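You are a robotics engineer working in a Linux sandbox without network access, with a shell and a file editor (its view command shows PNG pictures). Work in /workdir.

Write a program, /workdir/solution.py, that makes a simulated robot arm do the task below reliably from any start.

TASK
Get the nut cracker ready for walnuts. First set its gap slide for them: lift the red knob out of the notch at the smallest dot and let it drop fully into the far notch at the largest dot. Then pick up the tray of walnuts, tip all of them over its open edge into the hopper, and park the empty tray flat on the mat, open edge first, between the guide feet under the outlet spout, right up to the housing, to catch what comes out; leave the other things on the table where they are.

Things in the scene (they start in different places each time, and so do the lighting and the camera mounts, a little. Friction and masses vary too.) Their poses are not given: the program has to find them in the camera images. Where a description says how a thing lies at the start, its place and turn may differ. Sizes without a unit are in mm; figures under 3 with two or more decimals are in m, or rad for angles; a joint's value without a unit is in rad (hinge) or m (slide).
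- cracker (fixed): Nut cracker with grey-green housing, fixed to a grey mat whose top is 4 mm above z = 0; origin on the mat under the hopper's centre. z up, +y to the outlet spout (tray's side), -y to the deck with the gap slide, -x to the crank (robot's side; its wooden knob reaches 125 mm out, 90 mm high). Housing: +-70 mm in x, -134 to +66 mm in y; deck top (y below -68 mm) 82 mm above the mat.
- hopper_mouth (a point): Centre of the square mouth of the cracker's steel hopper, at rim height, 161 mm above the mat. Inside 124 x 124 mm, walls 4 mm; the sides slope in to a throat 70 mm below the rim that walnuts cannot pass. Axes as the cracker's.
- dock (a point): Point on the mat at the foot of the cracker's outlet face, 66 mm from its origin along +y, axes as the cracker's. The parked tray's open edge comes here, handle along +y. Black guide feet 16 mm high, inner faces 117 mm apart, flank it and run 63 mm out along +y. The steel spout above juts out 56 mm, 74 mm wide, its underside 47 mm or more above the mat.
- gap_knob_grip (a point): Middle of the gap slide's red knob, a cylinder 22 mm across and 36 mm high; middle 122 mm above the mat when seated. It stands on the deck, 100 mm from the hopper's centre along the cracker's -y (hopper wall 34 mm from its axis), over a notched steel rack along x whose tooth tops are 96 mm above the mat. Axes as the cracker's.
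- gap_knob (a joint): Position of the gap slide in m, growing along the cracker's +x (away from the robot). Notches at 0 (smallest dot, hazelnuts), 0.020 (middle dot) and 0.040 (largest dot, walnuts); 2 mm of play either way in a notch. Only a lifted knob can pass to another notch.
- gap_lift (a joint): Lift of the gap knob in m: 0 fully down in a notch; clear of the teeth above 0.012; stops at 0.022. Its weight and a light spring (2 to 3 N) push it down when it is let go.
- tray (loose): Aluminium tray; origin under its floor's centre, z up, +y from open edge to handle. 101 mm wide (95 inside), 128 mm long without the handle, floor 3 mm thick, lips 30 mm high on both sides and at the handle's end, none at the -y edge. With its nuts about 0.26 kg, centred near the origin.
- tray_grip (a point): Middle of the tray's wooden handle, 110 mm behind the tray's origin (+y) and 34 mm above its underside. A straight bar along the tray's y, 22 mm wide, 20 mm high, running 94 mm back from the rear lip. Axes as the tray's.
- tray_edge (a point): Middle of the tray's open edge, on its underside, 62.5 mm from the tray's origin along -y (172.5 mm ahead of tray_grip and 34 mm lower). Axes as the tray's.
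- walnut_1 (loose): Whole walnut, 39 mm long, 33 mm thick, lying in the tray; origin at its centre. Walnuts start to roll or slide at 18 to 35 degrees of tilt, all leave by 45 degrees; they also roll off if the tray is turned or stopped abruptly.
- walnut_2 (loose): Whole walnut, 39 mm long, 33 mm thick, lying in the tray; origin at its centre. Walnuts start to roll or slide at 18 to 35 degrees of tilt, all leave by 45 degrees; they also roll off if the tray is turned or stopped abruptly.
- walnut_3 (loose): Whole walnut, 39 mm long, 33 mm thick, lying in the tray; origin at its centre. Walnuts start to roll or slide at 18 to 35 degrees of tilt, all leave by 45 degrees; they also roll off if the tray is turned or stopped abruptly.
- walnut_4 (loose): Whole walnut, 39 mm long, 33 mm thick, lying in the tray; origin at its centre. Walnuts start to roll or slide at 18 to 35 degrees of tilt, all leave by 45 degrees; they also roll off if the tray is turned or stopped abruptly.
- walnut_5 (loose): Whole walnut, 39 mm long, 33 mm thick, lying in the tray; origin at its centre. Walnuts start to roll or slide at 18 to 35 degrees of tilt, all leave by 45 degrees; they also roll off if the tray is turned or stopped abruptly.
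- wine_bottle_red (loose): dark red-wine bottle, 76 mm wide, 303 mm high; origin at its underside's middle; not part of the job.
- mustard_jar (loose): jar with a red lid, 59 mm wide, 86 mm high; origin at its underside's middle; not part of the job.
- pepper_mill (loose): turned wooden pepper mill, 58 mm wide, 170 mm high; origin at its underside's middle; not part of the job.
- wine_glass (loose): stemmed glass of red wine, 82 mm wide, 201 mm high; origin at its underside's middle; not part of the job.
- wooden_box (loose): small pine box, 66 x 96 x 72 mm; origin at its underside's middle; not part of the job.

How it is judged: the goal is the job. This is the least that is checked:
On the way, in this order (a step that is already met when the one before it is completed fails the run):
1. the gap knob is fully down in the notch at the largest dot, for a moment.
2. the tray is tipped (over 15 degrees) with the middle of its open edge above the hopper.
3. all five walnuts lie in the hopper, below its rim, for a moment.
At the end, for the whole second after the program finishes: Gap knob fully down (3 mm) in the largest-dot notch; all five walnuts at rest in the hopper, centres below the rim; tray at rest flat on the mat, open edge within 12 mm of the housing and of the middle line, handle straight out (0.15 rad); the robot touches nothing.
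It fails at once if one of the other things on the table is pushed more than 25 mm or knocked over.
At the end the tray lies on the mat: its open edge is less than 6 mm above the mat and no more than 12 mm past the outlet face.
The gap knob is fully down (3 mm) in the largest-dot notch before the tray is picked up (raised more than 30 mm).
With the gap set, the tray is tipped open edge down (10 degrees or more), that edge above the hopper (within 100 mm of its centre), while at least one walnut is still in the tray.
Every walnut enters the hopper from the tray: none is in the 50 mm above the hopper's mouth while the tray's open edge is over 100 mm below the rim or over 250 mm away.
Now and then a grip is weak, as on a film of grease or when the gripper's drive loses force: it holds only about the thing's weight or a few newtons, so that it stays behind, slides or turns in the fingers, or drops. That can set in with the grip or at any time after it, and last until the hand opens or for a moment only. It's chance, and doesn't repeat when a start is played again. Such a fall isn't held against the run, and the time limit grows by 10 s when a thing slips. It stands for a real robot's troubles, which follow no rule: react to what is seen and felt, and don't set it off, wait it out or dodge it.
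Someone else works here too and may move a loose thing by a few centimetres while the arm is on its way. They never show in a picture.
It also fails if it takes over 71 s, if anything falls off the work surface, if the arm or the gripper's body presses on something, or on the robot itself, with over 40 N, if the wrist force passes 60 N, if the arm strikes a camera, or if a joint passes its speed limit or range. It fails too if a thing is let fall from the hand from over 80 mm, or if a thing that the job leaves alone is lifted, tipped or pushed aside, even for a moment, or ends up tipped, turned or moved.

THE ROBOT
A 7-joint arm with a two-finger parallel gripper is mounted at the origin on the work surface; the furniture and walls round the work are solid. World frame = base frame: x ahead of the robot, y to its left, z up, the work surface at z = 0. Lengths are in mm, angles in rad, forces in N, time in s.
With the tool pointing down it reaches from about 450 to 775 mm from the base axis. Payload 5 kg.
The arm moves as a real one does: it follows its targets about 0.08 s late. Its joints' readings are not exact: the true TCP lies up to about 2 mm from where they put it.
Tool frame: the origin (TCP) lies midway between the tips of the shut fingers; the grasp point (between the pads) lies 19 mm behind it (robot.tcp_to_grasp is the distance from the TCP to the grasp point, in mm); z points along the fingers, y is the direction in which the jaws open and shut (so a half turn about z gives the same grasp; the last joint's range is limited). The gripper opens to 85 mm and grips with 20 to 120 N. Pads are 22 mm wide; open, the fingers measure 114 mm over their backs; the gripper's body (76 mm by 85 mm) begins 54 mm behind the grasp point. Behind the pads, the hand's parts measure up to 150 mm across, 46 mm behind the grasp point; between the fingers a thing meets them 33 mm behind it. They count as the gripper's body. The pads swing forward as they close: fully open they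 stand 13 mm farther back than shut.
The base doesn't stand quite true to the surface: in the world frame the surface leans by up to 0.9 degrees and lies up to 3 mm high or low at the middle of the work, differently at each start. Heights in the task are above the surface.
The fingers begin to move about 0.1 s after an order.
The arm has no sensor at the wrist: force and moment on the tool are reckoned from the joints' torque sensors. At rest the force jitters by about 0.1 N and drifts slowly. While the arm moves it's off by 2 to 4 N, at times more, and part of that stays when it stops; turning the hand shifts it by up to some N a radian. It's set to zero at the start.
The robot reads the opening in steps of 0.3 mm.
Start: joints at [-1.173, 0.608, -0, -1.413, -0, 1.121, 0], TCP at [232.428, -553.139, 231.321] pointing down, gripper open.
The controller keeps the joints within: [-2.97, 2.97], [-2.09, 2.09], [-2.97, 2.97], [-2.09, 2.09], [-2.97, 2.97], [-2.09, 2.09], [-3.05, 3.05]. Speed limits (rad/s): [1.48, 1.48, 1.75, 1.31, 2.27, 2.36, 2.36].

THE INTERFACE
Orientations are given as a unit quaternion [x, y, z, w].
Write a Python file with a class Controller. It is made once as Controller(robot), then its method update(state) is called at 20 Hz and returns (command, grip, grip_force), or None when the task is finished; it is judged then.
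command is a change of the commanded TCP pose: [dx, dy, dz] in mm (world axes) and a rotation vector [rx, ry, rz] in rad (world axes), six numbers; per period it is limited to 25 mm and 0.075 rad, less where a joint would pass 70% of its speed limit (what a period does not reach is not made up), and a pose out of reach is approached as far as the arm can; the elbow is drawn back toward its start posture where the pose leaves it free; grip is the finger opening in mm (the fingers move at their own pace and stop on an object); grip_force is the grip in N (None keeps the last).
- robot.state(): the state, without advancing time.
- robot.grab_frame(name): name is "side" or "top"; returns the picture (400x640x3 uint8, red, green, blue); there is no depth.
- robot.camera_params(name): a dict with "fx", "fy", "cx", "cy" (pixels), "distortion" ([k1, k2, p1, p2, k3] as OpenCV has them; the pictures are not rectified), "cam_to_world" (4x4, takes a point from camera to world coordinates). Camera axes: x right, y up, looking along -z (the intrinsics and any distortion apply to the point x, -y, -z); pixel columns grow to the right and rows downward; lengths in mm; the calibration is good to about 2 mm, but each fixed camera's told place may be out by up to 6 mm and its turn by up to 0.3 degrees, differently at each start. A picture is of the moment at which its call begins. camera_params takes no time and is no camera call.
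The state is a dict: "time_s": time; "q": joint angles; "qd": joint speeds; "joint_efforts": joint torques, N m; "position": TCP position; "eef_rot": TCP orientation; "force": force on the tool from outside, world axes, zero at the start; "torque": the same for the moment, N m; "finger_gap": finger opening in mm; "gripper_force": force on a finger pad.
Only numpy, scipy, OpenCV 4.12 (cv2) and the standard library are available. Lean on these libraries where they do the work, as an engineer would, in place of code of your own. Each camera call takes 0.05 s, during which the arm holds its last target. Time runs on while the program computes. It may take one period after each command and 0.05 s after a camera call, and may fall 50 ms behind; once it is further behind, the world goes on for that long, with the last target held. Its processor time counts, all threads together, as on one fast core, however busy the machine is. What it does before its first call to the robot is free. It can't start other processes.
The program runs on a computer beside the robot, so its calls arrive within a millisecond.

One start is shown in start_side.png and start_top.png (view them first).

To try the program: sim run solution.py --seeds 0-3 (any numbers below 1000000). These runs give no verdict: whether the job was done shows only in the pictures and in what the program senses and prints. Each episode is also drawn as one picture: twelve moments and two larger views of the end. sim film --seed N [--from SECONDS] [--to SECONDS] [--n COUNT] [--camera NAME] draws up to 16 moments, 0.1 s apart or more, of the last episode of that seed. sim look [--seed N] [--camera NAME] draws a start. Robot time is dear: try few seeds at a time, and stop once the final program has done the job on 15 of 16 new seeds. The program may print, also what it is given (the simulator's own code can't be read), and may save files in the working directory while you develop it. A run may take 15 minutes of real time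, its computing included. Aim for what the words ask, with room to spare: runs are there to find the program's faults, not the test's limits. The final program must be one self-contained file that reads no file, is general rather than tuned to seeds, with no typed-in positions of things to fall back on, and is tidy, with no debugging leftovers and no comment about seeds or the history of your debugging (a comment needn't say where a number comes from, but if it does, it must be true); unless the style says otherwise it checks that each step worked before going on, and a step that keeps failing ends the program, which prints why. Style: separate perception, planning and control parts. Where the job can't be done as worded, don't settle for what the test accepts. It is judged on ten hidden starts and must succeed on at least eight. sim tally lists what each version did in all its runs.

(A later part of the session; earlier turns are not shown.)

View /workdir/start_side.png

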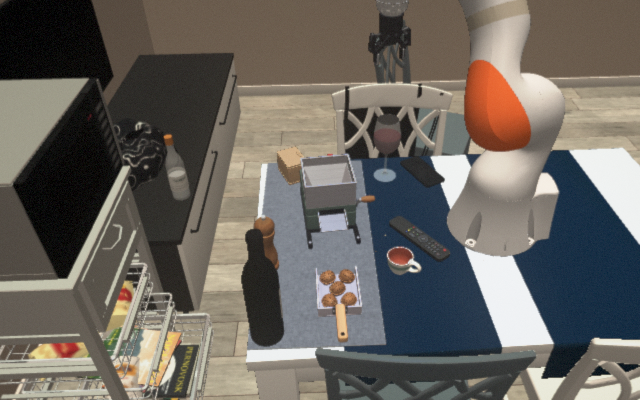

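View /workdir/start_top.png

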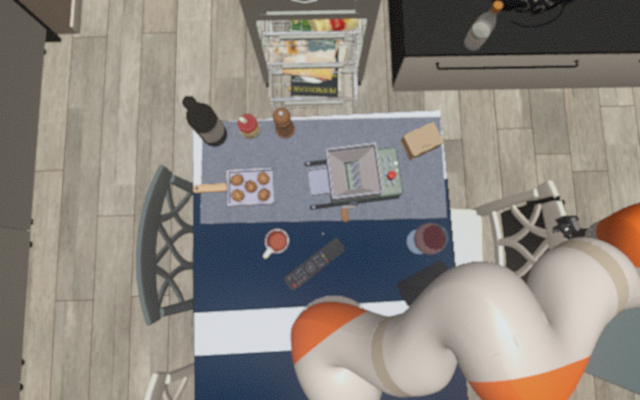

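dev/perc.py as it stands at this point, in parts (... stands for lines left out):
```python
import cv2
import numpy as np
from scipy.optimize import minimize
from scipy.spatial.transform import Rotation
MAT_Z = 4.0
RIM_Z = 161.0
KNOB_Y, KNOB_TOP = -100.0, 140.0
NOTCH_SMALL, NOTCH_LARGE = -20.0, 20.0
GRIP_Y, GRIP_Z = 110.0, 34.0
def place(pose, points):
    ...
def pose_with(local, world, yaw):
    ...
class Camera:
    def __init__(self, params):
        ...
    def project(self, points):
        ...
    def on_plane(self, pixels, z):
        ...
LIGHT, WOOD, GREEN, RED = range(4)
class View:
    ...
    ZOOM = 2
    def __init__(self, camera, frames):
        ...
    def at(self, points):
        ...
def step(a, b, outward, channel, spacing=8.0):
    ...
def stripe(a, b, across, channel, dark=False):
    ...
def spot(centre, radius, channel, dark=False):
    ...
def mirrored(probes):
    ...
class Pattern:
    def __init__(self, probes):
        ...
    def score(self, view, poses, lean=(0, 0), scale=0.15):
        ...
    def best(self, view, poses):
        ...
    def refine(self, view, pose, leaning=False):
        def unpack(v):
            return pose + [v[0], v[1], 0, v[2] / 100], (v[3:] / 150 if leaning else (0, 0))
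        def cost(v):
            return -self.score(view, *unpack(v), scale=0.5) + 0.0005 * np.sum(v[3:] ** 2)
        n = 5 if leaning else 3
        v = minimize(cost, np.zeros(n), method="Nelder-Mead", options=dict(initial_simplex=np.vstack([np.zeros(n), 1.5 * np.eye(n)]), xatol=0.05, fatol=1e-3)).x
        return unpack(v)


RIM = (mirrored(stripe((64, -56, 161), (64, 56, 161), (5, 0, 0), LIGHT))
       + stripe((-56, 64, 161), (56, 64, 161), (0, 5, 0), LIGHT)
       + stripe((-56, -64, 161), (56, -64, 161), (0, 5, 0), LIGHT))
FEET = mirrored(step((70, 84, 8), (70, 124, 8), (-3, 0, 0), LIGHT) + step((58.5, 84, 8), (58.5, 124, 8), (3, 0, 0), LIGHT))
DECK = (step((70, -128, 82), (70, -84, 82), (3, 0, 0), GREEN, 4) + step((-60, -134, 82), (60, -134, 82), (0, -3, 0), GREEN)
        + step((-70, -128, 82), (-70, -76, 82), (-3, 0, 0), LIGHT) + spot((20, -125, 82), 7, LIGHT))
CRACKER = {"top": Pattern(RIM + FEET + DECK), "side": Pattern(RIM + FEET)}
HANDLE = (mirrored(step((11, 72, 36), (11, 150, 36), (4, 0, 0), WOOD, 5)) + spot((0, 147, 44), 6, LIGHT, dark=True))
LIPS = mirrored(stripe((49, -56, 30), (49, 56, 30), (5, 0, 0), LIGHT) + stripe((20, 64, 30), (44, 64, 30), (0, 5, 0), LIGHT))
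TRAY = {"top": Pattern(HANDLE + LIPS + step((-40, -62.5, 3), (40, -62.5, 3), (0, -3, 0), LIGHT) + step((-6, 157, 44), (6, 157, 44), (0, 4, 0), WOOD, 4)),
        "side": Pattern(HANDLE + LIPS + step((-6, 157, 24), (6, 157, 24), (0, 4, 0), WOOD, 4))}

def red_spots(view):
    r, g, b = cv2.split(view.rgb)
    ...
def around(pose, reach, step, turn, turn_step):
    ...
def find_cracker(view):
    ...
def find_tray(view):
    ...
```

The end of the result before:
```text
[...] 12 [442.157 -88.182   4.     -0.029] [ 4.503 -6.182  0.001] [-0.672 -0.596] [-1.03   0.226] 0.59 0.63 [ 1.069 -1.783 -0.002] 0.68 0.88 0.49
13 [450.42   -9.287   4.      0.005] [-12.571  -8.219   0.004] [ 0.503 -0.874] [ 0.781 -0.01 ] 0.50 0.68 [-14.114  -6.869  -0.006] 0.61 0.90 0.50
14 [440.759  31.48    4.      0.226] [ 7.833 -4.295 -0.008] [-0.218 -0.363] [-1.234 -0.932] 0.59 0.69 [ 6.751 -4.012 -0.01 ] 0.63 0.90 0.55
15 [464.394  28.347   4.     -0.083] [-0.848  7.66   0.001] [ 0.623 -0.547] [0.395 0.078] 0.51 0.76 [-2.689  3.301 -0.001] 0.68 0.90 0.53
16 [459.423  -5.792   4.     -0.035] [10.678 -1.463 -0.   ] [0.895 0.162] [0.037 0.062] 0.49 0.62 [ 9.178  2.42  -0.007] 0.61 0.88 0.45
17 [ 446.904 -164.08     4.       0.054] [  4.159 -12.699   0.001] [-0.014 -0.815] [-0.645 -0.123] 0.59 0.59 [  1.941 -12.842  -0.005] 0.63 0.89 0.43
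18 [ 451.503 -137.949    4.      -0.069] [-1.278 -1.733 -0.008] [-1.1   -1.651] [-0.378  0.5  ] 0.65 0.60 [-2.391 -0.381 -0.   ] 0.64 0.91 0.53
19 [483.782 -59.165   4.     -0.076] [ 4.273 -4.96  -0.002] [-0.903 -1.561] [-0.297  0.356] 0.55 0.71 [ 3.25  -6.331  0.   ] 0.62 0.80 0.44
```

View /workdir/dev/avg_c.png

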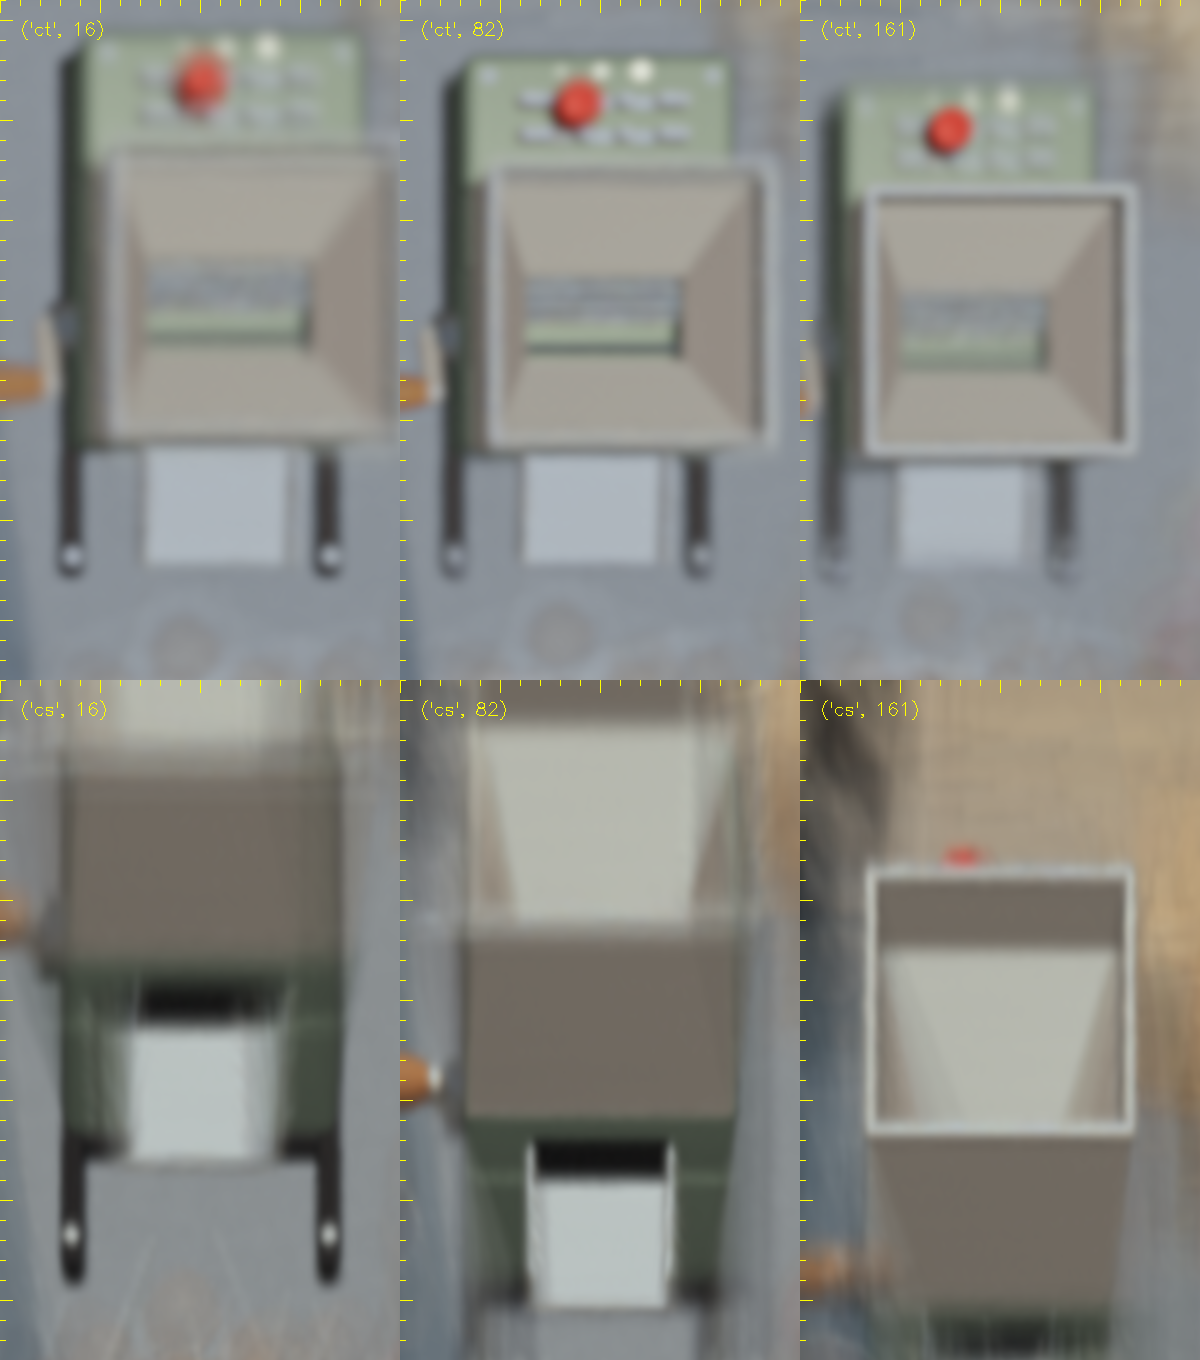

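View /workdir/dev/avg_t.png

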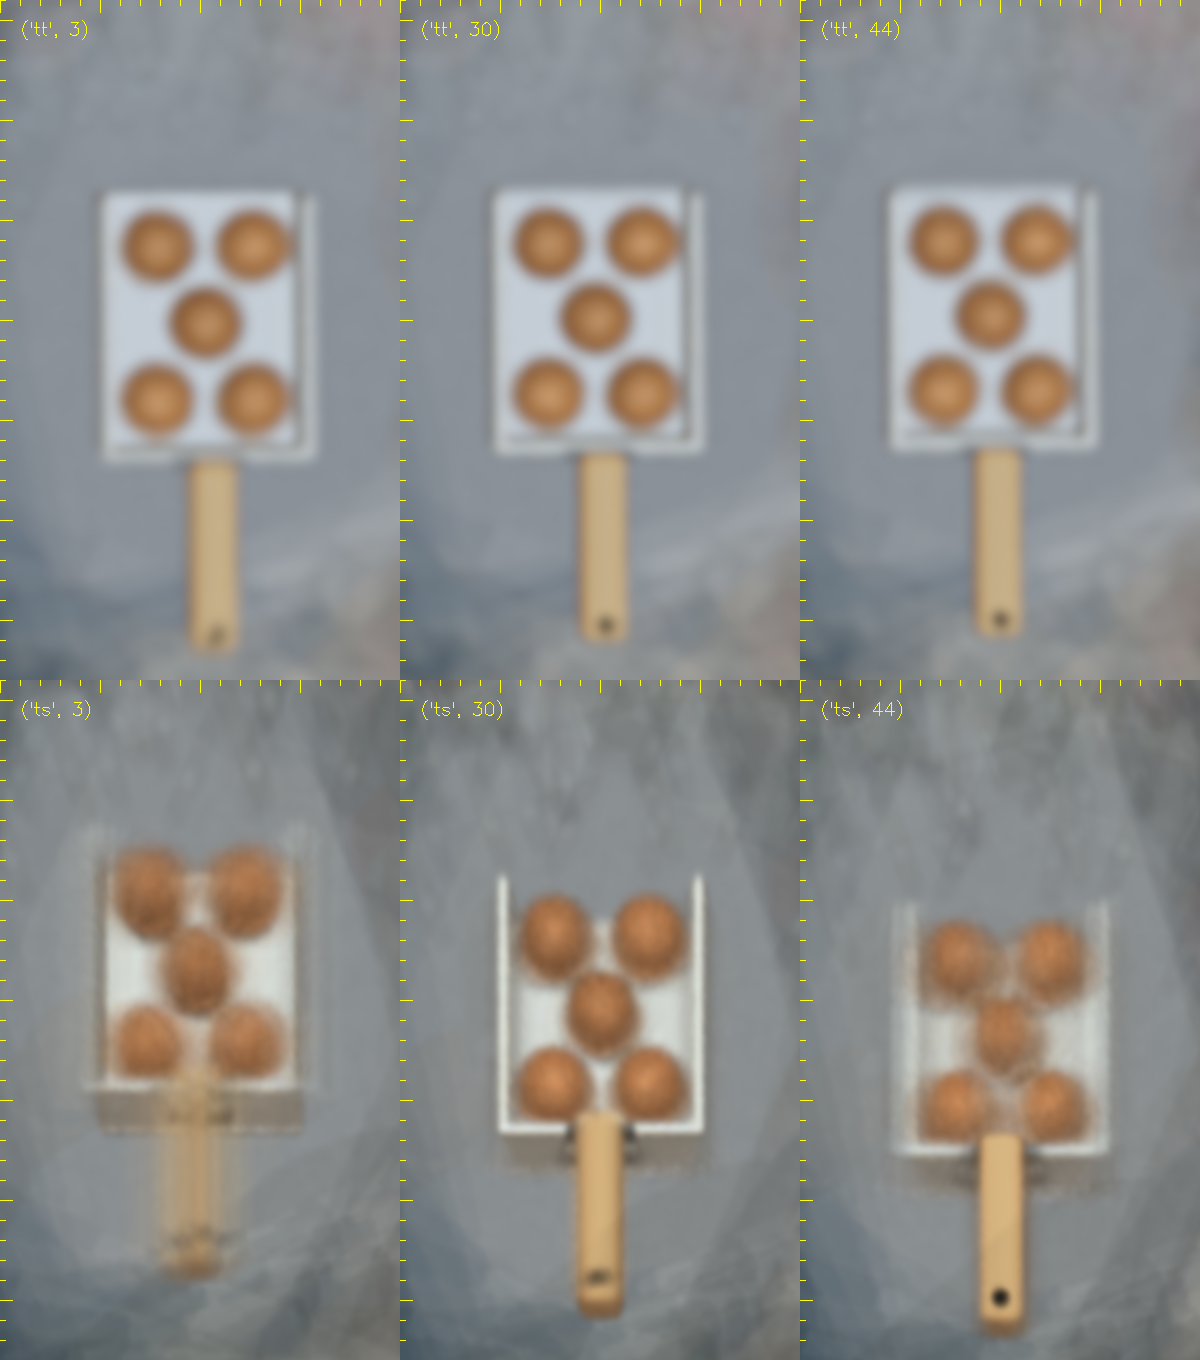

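```bash
cd /workdir; sed -i 's/step((70, -128, 82), (70, -84, 82)/step((67, -124, 82), (67, -84, 82)/; s/(-60, -134, 82), (60, -134, 82)/(-60, -131, 82), (60, -131, 82)/; s/step((-70, -128, 82), (-70, -76, 82)/step((-67, -124, 82), (-67, -76, 82)/; s/spot((0, 147, 44)/spot((0, 148, 44)/' dev/perc.py; python3 dev/t1.py | cut -c1-150
cat dev/perc.py > dev/e1.py; cat >> dev/e1.py <<'E'
import pickle
def down(yaw): return Rotation.from_euler('z',yaw)*Rotation.from_matrix([[0,1,0],[1,0,0],[0,0,-1]])
class Controller:
    def __init__(s,r):
        s.r=r; s.g=s.run(); s.log=[]; s.grip=60; s.gf=20; s.tag=''
    def update(s,st):
        s.st=st
        if not s.log: s.p=st['position'].copy(); s.R=Rotation.from_quat(st['eef_rot'])
        s.log.append(dict(st,cp=s.p.copy(),tag=s.tag))
        try: p,R=next(s.g)
        except StopIteration:
            pickle.dump(s.log,open('/workdir/dev/e1.pkl','wb')); return None
        c=np.r_[p-s.p,(R*s.R.inv()).as_rotvec()]; s.p,s.R=p,R
        return c,s.grip,s.gf
    def move(s,p,R,T):
        p0,R0=s.p,s.R; rv=(R*R0.inv()).as_rotvec(); n=int(T*20)
        for i in range(1,n+1):
            u=i/n; u=u*u*(3-2*u); yield p0+(p-p0)*u, Rotation.from_rotvec(rv*u)*R0
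    def wait(s,T):
        for i in range(int(T*20)): yield s.p,s.R
    def touch(s,d,v,L,F):
        f0=s.st['force'].copy()
        for i in range(int(L/v*20)):
            yield s.p+d*v/20,s.R
            if -(s.st['force']-f0)@d>F: break
        print(s.tag,s.st['position'])
    def run(s):
        T,S=[View(Camera(s.r.camera_params(c)),[s.r.grab_frame(c) for _ in range(2)]) for c in('top','side')]
        c,l=find_cracker(T); cs,ls=CRACKER['side'].refine(S,CRACKER['side'].best(S,around(c,27,3,0.02,0.02)),True)
        c=(c+cs)/2; print(c)
        R=down(c[3]); ex,ey,ez=Rotation.from_euler('z',c[3]).as_matrix().T
        yield from s.move(s.p+[0,0,60],s.R,.6)
        yield from s.move(place(c,(-20,-108,280)),R,3)
        yield from s.move(place(c,(-20,-108,136)),R,1.2)
        yield from s.wait(.4)
        s.tag='y'; yield from s.touch(ey,20,50,7); yield from s.wait(.4)
        s.tag='b'; yield from s.move(s.st['position']-23*ey-24*ez,R,.6); yield from s.wait(.3)
        s.tag='x'; yield from s.touch(ex,20,45,7); yield from s.wait(.4)
        s.tag='c'; yield from s.move(s.st['position']-(s.st['finger_gap']/2-9)*ex,R,.5)
        s.grip=0;s.gf=40; yield from s.wait(1)
        s.tag='up'; yield from s.touch(ez,20,26,9); yield from s.move(s.st['position']-4*ez,R,.3)
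        s.tag='sl'; yield from s.touch(ex,25,50,9); yield from s.wait(.3);yield from s.move(s.st['position']-2*ex,R,.3)
        s.tag='dn'; yield from s.touch(-ez,20,26,9); yield from s.wait(.3)
        s.tag='op'; s.grip=50; yield from s.wait(.7)
        yield from s.move(s.p+[0,0,100],s.R,.8)
        pickle.dump(c,open('/workdir/dev/c.pkl','wb'))
E
sim run dev/e1.py --seeds 2; python3 - <<'E'
import pickle,numpy as np
from scipy.spatial.transform import Rotation as Ro
np.set_printoptions(precision=2,suppress=True,linewidth=200,floatmode='fixed')
L=pickle.load(open('/workdir/dev/e1.pkl','rb'));c=pickle.load(open('/workdir/dev/c.pkl','rb'))
R=Ro.from_euler('z',c[3]).as_matrix()
for i,l in enumerate(L):
    if l['tag'] and (i%2==0 or l['tag'] in 'c') or i%5==0: print('%.2f'%l['time_s'],l['tag'],(l['position']-c[:3])@R,(l['cp']-l['position'])@R,l['force']@R,l['torque']@R,'%.1f %.1f'%(l['finger_gap'],l['gripper_force']))
E
```

```text
0 [ 492.579 -119.019    4.      -0.098] [-5.414 13.532  0.007] [0.933 0.519] [ 0.79  -0.054] 0.68 0.62 [-8.07   4.543  0.013] 0.66 0.89 0.54
1 [462.772 -40.484   4.      0.282] [ 4.148 -9.309  0.   ] [ 1.794 -0.233] [0.886 0.515] 0.62 0.57 [ 2.856 -8.019 -0.003] 0.66 0.90 0.55
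2 [467.915 -48.872   4.     -0.065] [ 4.293 17.865 -0.003] [0.485 0.307] [-0.215 -0.392] 0.60 0.65 [ 1.     9.018 -0.008] 0.64 0.89 0.48
3 [ 436.467 -110.038    4.       0.136] [-1.677  2.747 -0.015] [-1.589  0.014] [-0.942 -1.111] 0.63 0.65 [-1.208  3.45  -0.016] 0.62 0.88 0.53
4 [455.74  -40.202   4.     -0.07 ] [ 7.641 -3.664  0.005] [1.685 1.176] [ 1.858 -0.315] 0.60 0.61 [ 4.985 -5.439  0.001] 0.66 0.77 0.56
5 [ 457.157 -145.213    4.       0.008] [2.831 7.001 0.009] [ 0.292 -0.752] [0.175 0.08 ] 0.64 0.59 [-1.345  3.527  0.002] 0.64 0.58 0.55
6 [431.395 -45.259   4.      0.087] [ 0.421  2.516 -0.007] [1.57  0.371] [0.44  0.171] 0.54 0.64 [ 0.2    2.051 -0.017] 0.62 0.84 0.46
7 [481.016 -63.851   4.     -0.005] [ 1.151  4.728 -0.005] [-0.32  -1.161] [-0.343  0.613] 0.59 0.53 [ 0.154  1.722 -0.004] 0.65 0.90 0.55
8 [453.49  -85.901   4.      0.217] [-1.091 -2.012 -0.001] [0.912 0.891] [-0.114  0.183] 0.66 0.66 [-3.021 -0.858 -0.008] 0.63 0.74 0.45
9 [ 455.811 -140.985    4.      -0.093] [-1.207 15.669  0.01 ] [1.663 1.027] [ 0.926 -0.213] 0.58 0.66 [-4.583 10.976  0.005] 0.66 0.88 0.52
10 [446.8   -68.073   4.      0.188] [2.145 7.32  0.012] [ 1.141 -0.48 ] [-0.047  0.262] 0.61 0.59 [-1.108  4.431  0.017] 0.63 0.81 0.42
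11 [ 445.696 -149.857    4.      -0.086] [20.636  0.95   0.013] [0.791 0.963] [-0.442  0.056] 0.65 0.47 [17.898  3.429 -0.   ] 0.67 0.81 0.52
12 [442.15  -89.962   4.     -0.028] [ 4.252 -4.802 -0.003] [-0.569  0.825] [-0.68   0.624] 0.61 0.63 [ 0.979 -1.731 -0.004] 0.68 0.88 0.46
13 [450.103 -11.096   4.      0.003] [-12.257  -6.958   0.006] [0.689 0.344] [0.69  0.308] 0.53 0.69 [-14.071  -6.928  -0.005] 0.62 0.90 0.47
14 [441.136  30.365   4.      0.226] [ 7.593 -4.347 -0.006] [-0.523  0.496] [-1.37   0.199] 0.61 0.69 [ 6.958 -4.48  -0.01 ] 0.65 0.90 0.54
15 [464.1    26.032   4.     -0.081] [-0.915  9.849 -0.004] [0.911 0.89 ] [0.832 0.154] 0.52 0.76 [-2.608  3.365 -0.001] 0.69 0.90 0.51
16 [459.122  -7.795   4.     -0.033] [10.541  1.557 -0.004] [1.21  1.405] [ 0.412 -0.705] 0.51 0.61 [ 9.138  2.332 -0.004] 0.61 0.88 0.49
17 [ 446.536 -164.707    4.       0.052] [  4.458 -11.476   0.005] [ 0.229 -0.388] [-0.519 -0.772] 0.64 0.59 [  1.99  -12.801  -0.003] 0.64 0.89 0.44
18 [ 451.441 -139.154    4.      -0.07 ] [-0.755  0.587 -0.006] [-1.007 -0.623] [-0.82  -0.528] 0.69 0.60 [-2.476 -0.265 -0.003] 0.65 0.91 0.51
19 [483.561 -60.373   4.     -0.076] [ 5.09  -3.269  0.001] [-0.736 -0.639] [-0.852  0.004] 0.58 0.71 [ 3.113 -6.052 -0.002] 0.62 0.80 0.47
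seed 2: ran (18.7 s)
  peaks (forces smoothed over 0.04 s; joint_speed as a share of its limit): {'wrist_N': 53.34, 'joint_speed': 0.36}
  printed:
    [ 4.70031318e+02 -3.98435836e+01  4.00000000e+00 -6.59885770e-02]
    y [ 444.30597084 -125.96907298  140.00766252]
    x [ 460.38646203 -149.90493127  115.94023141]
    up [ 439.67701394 -148.67558513  138.20070164]
    sl [ 483.05620501 -151.44164322  133.90994178]
    dn [ 480.82291714 -151.16384232  115.77660461]
seed 2 drawn, picture: /workdir/pics/film_21_2.png
1 run
0.00  [-203.24 -527.84  227.32] [0.00 0.00 0.00] [0.00 0.00 0.00] [ 0.00  0.00 -0.00] 85.5 0.0
0.45  [-203.28 -527.75  239.93] [ 0.05 -0.10  9.96] [ 0.28  0.39 -0.83] [-0.01  0.02 -0.02] 66.2 0.0
0.70  [-203.20 -527.93  274.50] [-0.04  0.08  8.38] [ 1.14  0.99 -0.34] [-0.00 -0.04 -0.04] 60.1 0.0
0.95  [-202.77 -526.92  287.27] [ 0.86  2.12 -0.00] [-0.45 -1.44 -0.12] [ 0.02 -0.02  0.07] 60.1 0.0
1.20  [-197.21 -513.99  287.05] [ 2.88  6.55 -0.09] [-0.65 -1.12  1.10] [-0.03  0.08  0.04] 60.1 0.0
1.45  [-185.59 -487.46  286.61] [ 4.43 10.20 -0.17] [ 0.73 -1.60 -0.38] [0.04 0.03 0.12] 60.1 0.0
1.70  [-169.24 -450.12  285.97] [ 5.59 12.96 -0.23] [-1.57 -0.53 -0.30] [ 0.02 -0.07 -0.08] 60.1 0.0
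1.95  [-149.46 -404.89  285.19] [ 6.36 14.83 -0.28] [-0.08  1.09 -1.06] [ 0.02 -0.02 -0.04] 60.1 0.0
2.20  [-127.52 -354.69  284.32] [ 6.76 15.81 -0.30] [-1.43  0.20  0.52] [-0.05 -0.05 -0.11] 60.1 0.0
2.45  [-104.71 -302.44  283.41] [ 6.79 15.91 -0.30] [-0.80  1.65 -1.31] [ 0.04 -0.01 -0.03] 60.1 0.0
2.70  [ -82.30 -251.06  282.51] [ 6.46 15.12 -0.28] [-0.55  0.69  1.55] [-0.10 -0.09 -0.01] 60.1 0.0
2.95  [ -61.54 -203.46  281.68] [ 5.74 13.44 -0.25] [-1.59  1.66 -1.27] [0.02 0.01 0.01] 60.1 0.0
3.20  [ -43.72 -162.53  280.96] [ 4.67 10.86 -0.20] [-2.03  1.24  0.19] [-0.02 -0.10 -0.02] 60.1 0.0
3.45  [ -30.09 -131.21  280.41] [ 3.19  7.40 -0.14] [-2.10  1.88 -0.54] [-0.03 -0.06  0.07] 60.1 0.0
3.70  [ -21.92 -112.40  280.08] [ 1.32  3.03 -0.05] [-2.15  1.22  0.43] [ 0.00 -0.14  0.03] 60.1 0.0
3.95  [ -19.92 -108.02  277.91] [-0.08  0.02 -4.10] [-3.04  1.36  2.61] [-0.06 -0.24  0.07] 60.1 0.0
4.20  [ -19.88 -108.04  253.88] [ -0.12   0.04 -11.21] [-3.79  1.72  2.36] [-0.08 -0.29  0.10] 60.1 0.0
4.45  [ -19.89 -108.05  212.64] [ -0.11   0.05 -13.62] [-1.41  3.16  1.18] [-0.14 -0.14  0.23] 60.1 0.0
4.70  [ -19.97 -108.02  169.77] [ -0.03   0.02 -11.27] [-1.45  0.15  0.00] [-0.01 -0.09 -0.00] 60.1 0.0
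4.95  [ -20.04 -107.99  140.97] [ 0.04 -0.01 -4.24] [-2.04  0.99 -0.45] [-0.04 -0.11  0.04] 60.1 0.0
5.20  [ -20.03 -107.98  135.99] [ 0.03 -0.02  0.01] [-1.94  1.69 -0.11] [-0.06 -0.08  0.10] 60.1 0.0
5.45 y [ -20.00 -107.92  136.00] [0.00 0.92 0.00] [-1.94  1.00 -0.07] [-0.09 -0.08  0.10] 60.1 0.0
5.50 y [ -20.01 -107.38  136.00] [0.01 1.38 0.00] [-2.21  0.98  0.02] [-0.07 -0.10  0.09] 60.1 0.0
5.60 y [ -20.00 -105.52  136.00] [0.00 1.52 0.00] [-2.37  1.36 -0.08] [-0.06 -0.09  0.08] 60.1 0.0
5.70 y [ -20.00 -103.53  136.00] [0.00 1.53 0.00] [-2.17  1.02  0.71] [-0.05 -0.14  0.06] 60.1 0.0
5.80 y [ -20.00 -101.52  136.00] [-0.00  1.52 -0.00] [-2.47  0.73  0.99] [-0.04 -0.18  0.04] 60.1 0.0
5.90 y [-20.00 -99.52 136.00] [0.00 1.52 0.00] [-3.04  1.18  1.01] [-0.05 -0.20  0.07] 60.1 0.0
5.95 y [-20.00 -98.52 136.00] [0.00 1.52 0.00] [-2.77  1.22  0.81] [-0.05 -0.17  0.06] 60.1 0.0
6.00 y [-20.00 -97.52 136.00] [0.00 1.52 0.00] [-2.79  1.25  0.88] [-0.05 -0.19  0.07] 60.1 0.0
6.10 y [-20.00 -95.52 136.00] [-0.00  1.52 -0.00] [-2.61  1.85  0.45] [-0.07 -0.14  0.12] 60.1 0.0
6.20 y [-20.00 -93.52 136.00] [0.00 1.52 0.00] [-2.02  1.41  0.54] [-0.06 -0.14  0.08] 60.1 0.0
6.30 y [-20.00 -91.52 136.00] [0.00 1.52 0.00] [-1.14  0.27  0.03] [-0.01 -0.06  0.01] 60.1 0.0
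6.40 y [-20.00 -89.52 136.00] [-0.00  1.52 -0.00] [-1.61  0.45  0.05] [-0.02 -0.07  0.03] 60.1 0.0
6.45 y [-20.00 -88.52 136.00] [-0.00  1.52 -0.00] [-2.26  0.61  0.00] [-0.02 -0.08  0.03] 60.1 0.0
6.50 y [-19.99 -87.63 136.01] [-0.01  1.63 -0.01] [ -3.30 -15.26  -0.84] [-3.12  0.03  0.53] 60.1 7.7
6.60 y [-19.98 -87.48 136.06] [-0.02  1.48 -0.06] [ -3.72 -26.40  -2.88] [-5.40  0.01  0.90] 60.1 13.3
6.70 y [-19.99 -87.49 136.06] [-0.01  1.49 -0.06] [ -3.49 -26.50  -2.92] [-5.44  0.00  0.92] 60.1 13.4
6.80 y [-19.99 -87.49 136.06] [-0.01  1.49 -0.06] [ -3.49 -26.43  -3.01] [-5.44  0.02  0.92] 60.1 13.4
6.90 y [-19.99 -87.49 136.06] [-0.01  1.49 -0.06] [ -3.54 -26.24  -2.93] [-5.43  0.01  0.92] 60.1 13.3
6.95 b [-19.99 -87.52 136.02] [-0.01  1.04 -0.49] [ -3.95 -24.58  -0.43] [-5.08  0.18  0.87] 60.1 12.5
7.00 b [-19.99 -87.69 135.77] [-0.01 -0.13 -1.54] [ -6.41 -15.62  15.96] [-3.07  1.09  0.57] 60.1 8.1
7.10 b [-19.91 -89.16 133.17] [-0.09 -3.19 -3.37] [-3.40  1.17  0.34] [ 0.03 -0.13 -0.01] 60.1 0.0
7.20 b [-19.93 -93.81 128.38] [-0.07 -4.43 -4.35] [-4.59  2.11  0.85] [-0.07 -0.24  0.10] 60.1 0.0
7.30 b [-19.96 -99.69 122.63] [-0.03 -4.45 -4.36] [-3.60  1.16  0.44] [-0.06 -0.18  0.06] 60.1 0.0
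7.40 b [ -20.00 -105.25  117.19] [ 0.01 -3.43 -3.36] [-2.96  2.71 -0.15] [-0.15 -0.14  0.21] 60.1 0.0
7.45 b [ -20.03 -107.48  115.01] [ 0.04 -2.53 -2.48] [-2.88  1.94 -0.83] [-0.12 -0.09  0.16] 60.1 0.0
7.50 b [ -20.05 -109.12  113.40] [ 0.06 -1.37 -1.34] [-3.54  1.74 -0.91] [-0.13 -0.11  0.15] 60.1 0.0
7.60 b [ -20.05 -110.36  112.15] [ 0.06 -0.13 -0.09] [-3.47  1.63 -0.17] [-0.09 -0.14  0.11] 60.1 0.0
7.70 b [ -20.01 -110.49  112.05] [ 0.02 -0.00  0.00] [-3.43  1.78 -0.28] [-0.07 -0.13  0.09] 60.1 0.0
7.80 b [ -19.99 -110.49  112.06] [ 0.00 -0.00  0.00] [-3.50  1.69 -0.20] [-0.07 -0.12  0.11] 60.1 0.0
7.90 x [ -19.36 -110.50  112.06] [1.37 0.01 0.00] [-3.91  1.34 -0.54] [-0.05 -0.10  0.07] 60.1 0.0
7.95 x [ -18.48 -110.50  112.06] [ 1.49  0.01 -0.00] [-3.62  1.02 -0.00] [-0.03 -0.14  0.04] 60.1 0.0
8.00 x [ -17.50 -110.50  112.06] [ 1.51  0.01 -0.00] [-3.03  0.82 -0.05] [-0.04 -0.12  0.04] 60.1 0.0
8.10 x [ -15.51 -110.49  112.06] [ 1.52  0.00 -0.00] [-3.08  1.29  0.60] [-0.06 -0.17  0.08] 60.1 0.0
8.20 x [ -13.51 -110.50  112.06] [ 1.52  0.00 -0.00] [-3.14  1.53  0.19] [-0.06 -0.13  0.09] 60.1 0.0
8.30 x [ -11.51 -110.49  112.06] [ 1.52 -0.00  0.00] [-3.56  1.71 -0.13] [-0.06 -0.13  0.10] 60.1 0.0
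8.40 x [  -9.51 -110.49  112.06] [ 1.52  0.00 -0.00] [-3.14  1.41 -0.07] [-0.05 -0.13  0.07] 60.1 0.0
8.45 x [  -8.51 -110.49  112.06] [ 1.52  0.00 -0.00] [-2.17  1.29 -0.26] [-0.05 -0.07  0.08] 60.1 0.0
8.50 x [  -7.51 -110.49  112.06] [ 1.52  0.00 -0.00] [-2.16  0.82 -0.18] [-0.04 -0.07  0.04] 60.1 0.0
8.60 x [  -5.53 -110.49  112.05] [1.54 0.00 0.00] [-2.99  0.62 -0.41] [-0.03  0.02  0.03] 60.1 0.2
8.70 x [  -3.54 -110.49  112.05] [ 1.55 -0.00  0.00] [-3.31  0.56 -0.19] [-0.01 -0.01  0.01] 60.1 0.2
8.80 x [  -2.37 -110.46  111.94] [ 2.38 -0.03  0.12] [-17.06  -0.59   8.64] [-0.11  3.27 -0.00] 60.1 7.5
8.90 x [  -2.00 -110.45  111.81] [ 2.01 -0.04  0.25] [-24.70  -0.37  15.20] [-0.17  5.08  0.05] 60.1 11.5
8.95 x [  -1.98 -110.46  111.80] [ 1.99 -0.03  0.26] [-25.14  -0.30  15.50] [-0.17  5.18  0.05] 60.1 11.7
9.00 x [  -1.98 -110.46  111.80] [ 1.99 -0.03  0.26] [-25.16  -0.27  15.47] [-0.15  5.18  0.06] 60.1 11.7
9.10 x [  -1.98 -110.46  111.80] [ 1.99 -0.03  0.26] [-25.18  -0.20  15.39] [-0.15  5.16  0.05] 60.1 11.7
9.20 x [  -1.96 -110.46  111.80] [ 1.97 -0.03  0.26] [-25.10  -0.31  15.11] [-0.15  5.11  0.04] 60.1 11.6
9.25 c [  -1.99 -110.46  111.80] [ 1.36 -0.03  0.25] [-23.77  -0.38  14.17] [-0.16  4.91  0.05] 60.1 11.1
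9.30 c [  -2.25 -110.47  111.81] [-0.13 -0.02  0.22] [-18.45  -0.30  10.18] [-0.13  3.69  0.03] 60.1 8.5
9.35 c [  -2.93 -110.47  111.85] [-2.04 -0.01  0.15] [-7.35  0.65  4.57] [-0.03  1.27  0.02] 60.1 3.0
9.40 c [  -4.12 -110.53  111.96] [-3.98  0.05  0.00] [-1.14  0.66 -0.26] [-0.02 -0.13  0.03] 60.1 0.0
9.45 c [  -6.64 -110.49  111.97] [-4.86  0.02 -0.05] [-1.84  0.03  0.47] [ 0.00 -0.16 -0.03] 60.1 0.0
9.50 c [  -9.80 -110.48  111.94] [-5.11  0.01 -0.05] [-2.15  0.24  0.15] [-0.00 -0.12 -0.01] 60.1 0.0
9.55 c [ -13.13 -110.47  111.90] [-4.91  0.01 -0.05] [-3.13  0.08  0.48] [ 0.00 -0.15 -0.03] 60.1 0.0
9.60 c [ -16.33 -110.47  111.87] [-4.29  0.01 -0.04] [-3.28  0.77  0.27] [-0.03 -0.13  0.04] 60.1 0.0
9.65 c [ -19.12 -110.48  111.84] [-3.25  0.01 -0.03] [-2.65  1.00  1.36] [-0.05 -0.15  0.06] 60.1 0.0
9.70 c [ -21.23 -110.48  111.82] [-1.79  0.01 -0.02] [-3.29  1.28  0.81] [-0.06 -0.12  0.08] 60.1 0.0
9.75 c [ -22.42 -110.48  111.82] [-0.60  0.01 -0.02] [-2.91  1.34  1.03] [-0.06 -0.12  0.09] 60.1 0.0
9.80 c [ -22.83 -110.45  111.83] [-0.19 -0.01 -0.03] [-2.79  1.32  0.72] [-0.06 -0.14  0.08] 60.1 0.0
9.85 c [ -22.98 -110.46  111.82] [-0.04  0.00 -0.02] [-2.61  1.35  0.60] [-0.06 -0.15  0.08] 54.0 0.0
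9.90 c [ -23.01 -110.47  111.81] [-0.01  0.00 -0.01] [-2.53  1.45  0.44] [-0.06 -0.14  0.08] 46.8 0.0
9.95 c [ -23.02 -110.47  111.80] [-0.00  0.00 -0.00] [-2.52  1.50  0.26] [-0.06 -0.14  0.08] 39.3 0.0
10.00 c [ -23.02 -110.47  111.80] [ 0.00  0.00 -0.00] [-2.51  1.36  0.44] [-0.06 -0.14  0.08] 31.8 0.0
10.05 c [ -23.02 -110.46  111.80] [ 0.00  0.00 -0.00] [-2.47  1.29  0.51] [-0.05 -0.14  0.08] 24.3 0.0
10.10 c [ -22.93 -110.48  111.88] [-0.09  0.02 -0.08] [-2.99  1.82  6.00] [ 0.04 -0.05  0.08] 20.8 43.2
10.15 c [ -22.91 -110.48  111.90] [-0.11  0.01 -0.10] [-2.60  1.53  4.73] [ 0.02 -0.07  0.08] 20.8 43.0
10.20 c [ -22.91 -110.47  111.90] [-0.11  0.01 -0.10] [-2.62  1.58  4.89] [ 0.02 -0.09  0.07] 20.8 43.0
10.25 c [ -22.91 -110.48  111.90] [-0.11  0.02 -0.10] [-2.58  1.53  4.63] [ 0.02 -0.08  0.08] 20.8 43.0
10.30 c [ -22.91 -110.48  111.90] [-0.11  0.02 -0.10] [-2.57  1.55  4.69] [ 0.03 -0.08  0.07] 20.8 43.0
10.35 c [ -22.91 -110.47  111.90] [-0.11  0.01 -0.10] [-2.69  1.57  4.63] [ 0.02 -0.08  0.07] 20.8 43.0
10.40 c [ -22.91 -110.47  111.90] [-0.11  0.01 -0.10] [-2.65  1.54  4.62] [ 0.02 -0.08  0.07] 20.8 43.0
10.45 c [ -22.91 -110.47  111.90] [-0.11  0.01 -0.10] [-2.63  1.56  4.64] [ 0.02 -0.08  0.06] 20.8 43.0
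10.50 c [ -22.91 -110.47  111.90] [-0.11  0.01 -0.10] [-2.61  1.54  4.66] [ 0.02 -0.09  0.07] 20.8 43.0
10.55 c [ -22.91 -110.47  111.90] [-0.11  0.01 -0.10] [-2.60  1.63  4.58] [ 0.03 -0.09  0.07] 20.8 43.0
10.60 c [ -22.91 -110.47  111.90] [-0.11  0.01 -0.10] [-2.69  1.53  4.72] [ 0.02 -0.08  0.07] 20.8 43.0
10.65 c [ -22.91 -110.47  111.90] [-0.11  0.01 -0.10] [-2.60  1.50  4.62] [ 0.02 -0.08  0.07] 20.8 43.0
10.70 c [ -22.91 -110.47  111.90] [-0.11  0.01 -0.10] [-2.46  1.60  4.57] [ 0.02 -0.09  0.06] 20.8 43.0
10.80 up [ -23.04 -110.45  112.44] [ 0.02 -0.01  1.36] [-2.19  0.83 -2.41] [-0.09 -0.22  0.06] 20.8 42.2
10.90 up [ -23.07 -110.47  114.23] [0.05 0.00 1.57] [-2.14  0.06 -2.95] [-0.10 -0.14  0.01] 20.8 42.2
10.95 up [ -23.07 -110.47  115.22] [0.05 0.01 1.58] [-2.08 -0.28 -3.50] [-0.11 -0.08 -0.00] 20.8 42.2
11.00 up [ -23.07 -110.48  116.22] [0.05 0.02 1.58] [-2.08 -0.75 -3.36] [-0.12 -0.09 -0.03] 20.8 42.2
11.10 up [ -23.08 -110.49  118.22] [0.06 0.03 1.58] [-1.89 -0.56 -3.17] [-0.18 -0.09 -0.00] 20.8 42.2
11.20 up [ -23.08 -110.50  120.22] [0.06 0.04 1.58] [-2.25 -0.34 -3.19] [-0.26 -0.10  0.03] 20.8 42.2
11.30 up [ -23.08 -110.52  122.22] [0.06 0.06 1.58] [-2.20 -0.34 -2.58] [-0.32 -0.15  0.05] 20.8 42.2
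11.40 up [ -23.09 -110.53  124.21] [0.07 0.07 1.59] [-2.78 -0.91 -2.93] [-0.35 -0.17  0.02] 20.8 42.2
11.45 up [ -23.09 -110.54  125.21] [0.07 0.08 1.59] [-3.27 -1.52 -3.05] [-0.37 -0.17 -0.01] 20.8 42.2
11.50 up [ -23.09 -110.55  126.21] [0.07 0.08 1.59] [-2.76 -2.01 -3.08] [-0.38 -0.12 -0.02] 20.8 42.2
11.60 up [ -23.10 -110.56  128.21] [0.08 0.10 1.59] [-3.12 -1.21 -4.02] [-0.46 -0.08  0.05] 20.8 42.1
11.70 up [ -23.10 -110.57  130.21] [0.08 0.11 1.59] [-2.72 -2.24 -3.98] [-0.48 -0.06 -0.02] 20.8 42.1
11.80 up [ -23.11 -110.59  132.20] [0.09 0.12 1.60] [-1.86 -1.71 -3.30] [-0.56 -0.08  0.05] 20.8 42.1
11.90 up [ -23.11 -110.60  134.20] [0.09 0.13 1.60] [-1.20 -2.21 -8.85] [-0.62 -0.13  0.05] 20.8 41.4
11.95 up [ -23.47 -110.54  134.71] [0.45 0.07 0.67] [ -1.48  -3.95 -36.22] [-1.04 -0.24  0.04] 20.8 40.5
12.00 up [ -23.73 -110.54  134.58] [ 0.69  0.05 -0.23] [ -1.27  -3.98 -29.56] [-1.04 -0.26  0.04] 20.8 41.0
12.10 up [ -23.25 -110.64  133.40] [ 0.16  0.07 -1.74] [-1.69 -1.14 -3.12] [-0.43 -0.05  0.03] 20.8 44.0
12.20 up [ -23.19 -110.64  131.17] [ 0.08  0.04 -0.97] [-1.53 -0.22 -3.82] [-0.30 -0.15  0.06] 20.8 44.0
12.30 sl [ -22.49 -110.62  130.20] [ 1.88  0.03 -0.00] [-2.25  0.24 -3.44] [-0.25 -0.00  0.07] 20.8 44.0
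12.40 sl [ -20.13 -110.62  130.12] [2.02 0.03 0.08] [-2.11  0.13 -3.09] [-0.20 -0.03  0.05] 20.8 44.1
12.45 sl [ -18.89 -110.62  130.11] [2.03 0.02 0.09] [-2.29  0.19 -3.25] [-0.19 -0.03  0.06] 20.8 44.1
12.50 sl [ -17.64 -110.61  130.11] [2.03 0.02 0.09] [-2.04 -0.17 -3.81] [-0.16  0.01  0.03] 20.8 44.1
12.60 sl [ -15.14 -110.61  130.11] [2.03 0.01 0.09] [-2.81 -0.20 -4.20] [-0.14  0.02  0.00] 20.8 44.1
12.70 sl [ -12.64 -110.61  130.11] [2.03 0.01 0.10] [-3.22 -0.72 -3.03] [-0.11 -0.08 -0.05] 20.8 44.1
12.80 sl [ -10.14 -110.60  130.11] [2.03 0.00 0.10] [-3.33  0.08 -3.68] [-0.10 -0.05 -0.01] 20.8 44.1
12.90 sl [  -7.64 -110.59  130.10] [ 2.03 -0.00  0.10] [-3.63  0.09 -3.42] [-0.08 -0.08 -0.01] 20.8 44.1
12.95 sl [  -6.39 -110.59  130.10] [ 2.03 -0.00  0.10] [-3.16 -0.01 -3.20] [-0.07 -0.07  0.00] 20.8 44.1
13.00 sl [  -5.14 -110.59  130.10] [ 2.03 -0.01  0.10] [-3.34  0.24 -3.41] [-0.07 -0.06  0.01] 20.8 44.1
13.10 sl [  -2.64 -110.58  130.10] [ 2.03 -0.01  0.10] [-2.95  0.33 -3.45] [-0.04 -0.04 -0.01] 20.8 44.1
13.20 sl [  -0.14 -110.58  130.10] [ 2.03 -0.02  0.10] [-4.04  0.43 -3.60] [-0.03 -0.07 -0.01] 20.8 44.1
13.30 sl [   2.36 -110.57  130.10] [ 2.03 -0.02  0.10] [-3.76  0.91 -3.04] [-0.03 -0.10  0.03] 20.8 44.1
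13.40 sl [   4.86 -110.57  130.10] [ 2.03 -0.03  0.10] [-3.75  0.14 -3.06] [ 0.01 -0.10 -0.04] 20.8 44.1
13.45 sl [   6.10 -110.57  130.10] [ 2.03 -0.03  0.10] [-4.24  0.18 -3.24] [ 0.02 -0.11 -0.03] 20.8 44.1
13.50 sl [   7.35 -110.57  130.10] [ 2.03 -0.03  0.11] [-4.17  0.64 -2.98] [ 0.01 -0.13 -0.01] 20.8 44.1
13.60 sl [   9.85 -110.56  130.09] [ 2.04 -0.04  0.11] [-3.82  1.13 -3.46] [ 0.01 -0.07  0.04] 20.8 44.1
13.70 sl [  12.35 -110.55  130.09] [ 2.04 -0.04  0.11] [-2.65  1.45 -4.01] [0.03 0.01 0.05] 20.8 44.1
13.80 sl [  14.85 -110.55  130.09] [ 2.04 -0.05  0.11] [-2.29  1.64 -4.53] [0.05 0.06 0.07] 20.8 44.1
13.90 sl [  17.35 -110.54  130.09] [ 2.04 -0.05  0.11] [-1.98  1.68 -4.21] [0.07 0.04 0.06] 20.8 44.1
13.95 sl [  18.60 -110.54  130.09] [ 2.04 -0.06  0.11] [-2.20  1.67 -4.42] [0.08 0.06 0.06] 20.8 44.1
14.00 sl [  19.85 -110.54  130.09] [ 2.04 -0.06  0.11] [-2.38  1.59 -4.85] [0.07 0.32 0.07] 20.8 44.1
14.10 sl [  20.66 -110.48  129.67] [ 2.48 -0.11  0.53] [-22.87   0.27  -4.73] [-0.28  4.59  0.10] 20.8 44.1
14.20 sl [  20.75 -110.48  129.45] [ 2.39 -0.12  0.75] [-24.72   0.35  -4.61] [-0.27  4.94  0.12] 20.8 44.2
14.30 sl [  20.76 -110.48  129.44] [ 2.38 -0.12  0.77] [-24.76   0.56  -4.54] [-0.27  4.97  0.12] 20.8 44.2
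14.40 sl [  20.76 -110.48  129.43] [ 2.06 -0.10  0.71] [-24.16   0.52  -4.53] [-0.28  4.83  0.13] 20.8 44.2
14.45 sl [  20.67 -110.49  129.43] [ 1.33 -0.08  0.57] [-21.33   0.56  -4.68] [-0.27  4.21  0.11] 20.8 44.2
14.50 sl [  20.44 -110.49  129.42] [ 0.51 -0.05  0.40] [-16.04   0.54  -4.71] [-0.22  3.07  0.11] 20.8 44.2
14.60 sl [  19.77 -110.52  129.42] [-0.69  0.03  0.07] [-2.60  1.78 -4.22] [-0.14  0.11  0.14] 20.8 44.1
14.70 dn [  19.01 -110.49  129.32] [-0.25  0.01 -0.88] [-1.26  0.96 -4.10] [-0.18 -0.05  0.10] 20.8 44.0
14.80 dn [  18.75 -110.49  127.85] [ 0.01  0.01 -1.42] [-1.86  1.61 -4.63] [-0.10 -0.08  0.11] 20.8 44.0
14.90 dn [  18.71 -110.47  125.88] [ 0.05 -0.01 -1.45] [-1.64  1.60 -3.95] [-0.05 -0.12  0.10] 20.8 44.0
14.95 dn [  18.70 -110.47  124.88] [ 0.05 -0.02 -1.45] [-1.48  1.90 -3.84] [-0.04 -0.11  0.10] 20.8 44.1
15.00 dn [  18.70 -110.46  123.88] [ 0.05 -0.02 -1.44] [-2.02  2.44 -3.41] [-0.03 -0.16  0.13] 20.8 44.1
15.10 dn [  18.65 -110.44  121.88] [ 0.10 -0.04 -1.45] [-6.97  2.88  0.80] [-0.05  0.76  0.17] 20.8 44.6
15.20 dn [  18.10 -110.42  119.78] [ 0.65 -0.06 -1.34] [-10.48   2.04  -1.01] [-0.03  1.30  0.11] 20.8 44.5
15.30 dn [  18.07 -110.40  117.73] [ 0.68 -0.08 -1.29] [-9.08  2.56 -1.84] [0.00 1.24 0.14] 20.8 44.5
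15.40 dn [  18.08 -110.39  115.73] [ 0.68 -0.09 -1.30] [-8.28  2.64 -0.70] [0.04 1.19 0.14] 20.8 44.5
15.45 dn [  18.08 -110.38  114.73] [ 0.68 -0.10 -1.29] [-8.60  2.78 -0.34] [0.07 1.14 0.14] 20.8 44.5
15.50 dn [  18.08 -110.37  113.73] [ 0.67 -0.11 -1.30] [-8.88  3.50  0.10] [0.06 1.11 0.18] 20.8 44.5
15.60 dn [  18.11 -110.37  111.78] [ 0.65 -0.12 -1.34] [-12.30   4.01  20.25] [0.18 1.78 0.18] 20.8 46.5
15.70 dn [  18.27 -110.44  111.25] [ 0.49 -0.05 -0.82] [-20.62   5.75  51.20] [0.63 3.77 0.17] 20.8 50.1
15.80 dn [  18.29 -110.44  111.25] [ 0.47 -0.04 -0.82] [-21.25   5.98  51.32] [0.66 3.89 0.17] 20.8 50.1
15.90 dn [  18.29 -110.44  111.25] [ 0.47 -0.04 -0.82] [-21.26   6.07  50.96] [0.67 3.89 0.17] 20.8 50.1
15.95 op [  18.29 -110.44  111.25] [ 0.47 -0.04 -0.82] [-21.34   5.96  51.00] [0.67 3.89 0.17] 20.8 50.1
16.00 op [  18.29 -110.44  111.26] [ 0.47 -0.04 -0.82] [-21.41   6.04  50.99] [0.67 3.89 0.18] 20.8 50.1
16.10 op [  18.78 -110.50  110.56] [-0.02  0.01 -0.12] [-3.23  2.69  1.10] [-0.12 -0.23  0.18] 34.1 0.0
16.20 op [  18.76 -110.48  110.45] [-0.00  0.00 -0.01] [-3.24  2.71  1.39] [-0.12 -0.22  0.17] 48.8 0.0
16.30 op [  18.76 -110.48  110.44] [ 0.00  0.00 -0.00] [-3.11  2.56  1.18] [-0.11 -0.22  0.18] 50.0 0.0
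16.40 op [  18.75 -110.48  110.44] [ 0.00  0.00 -0.00] [-3.06  2.65  1.08] [-0.12 -0.20  0.17] 50.0 0.0
16.45 op [  18.75 -110.48  110.43] [ 0.00  0.00 -0.00] [-3.13  2.57  1.13] [-0.12 -0.21  0.18] 50.0 0.0
16.50 op [  18.75 -110.49  110.43] [ 0.00  0.00 -0.00] [-2.99  2.58  1.12] [-0.11 -0.21  0.17] 50.0 0.0
16.60 op [  18.75 -110.48  110.43] [0.00 0.00 0.00] [-3.13  2.59  1.22] [-0.11 -0.22  0.18] 50.0 0.0
16.70 op [  18.67 -110.46  111.32] [ 0.08 -0.02  3.41] [-2.77  2.27 -0.31] [-0.09 -0.18  0.14] 50.0 0.0
16.80 op [  18.59 -110.44  117.55] [ 0.16 -0.04  8.51] [-3.01  1.38 -2.16] [-0.05 -0.05  0.08] 50.0 0.0
16.90 op [  18.65 -110.46  129.97] [ 0.11 -0.02 12.10] [-3.13  0.55 -0.52] [-0.02 -0.15  0.01] 50.0 0.0
16.95 op [  18.69 -110.47  137.88] [ 0.06 -0.02 13.23] [-2.49  0.20 -0.81] [-0.01 -0.09 -0.01] 50.0 0.0
17.00 op [  18.74 -110.48  146.53] [ 0.02  0.00 13.90] [-2.18  1.20 -2.81] [-0.03  0.10  0.09] 50.0 0.0
17.10 op [  18.82 -110.50  164.88] [-0.06  0.02 13.92] [-2.67  2.08 -0.56] [-0.08 -0.07  0.13] 50.0 0.0
17.20 op [  18.87 -110.52  182.67] [-0.11  0.03 12.14] [-3.00  1.58 -0.83] [-0.05 -0.01  0.10] 50.0 0.0
17.30 op [  18.90 -110.52  197.55] [-0.15  0.04  8.59] [-2.23  1.17  0.05] [-0.04 -0.01  0.06] 50.0 0.0
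17.40 op [  18.93 -110.53  207.18] [-0.18  0.05  3.25] [-2.93  1.36  0.60] [-0.04 -0.04  0.08] 50.0 0.0
```

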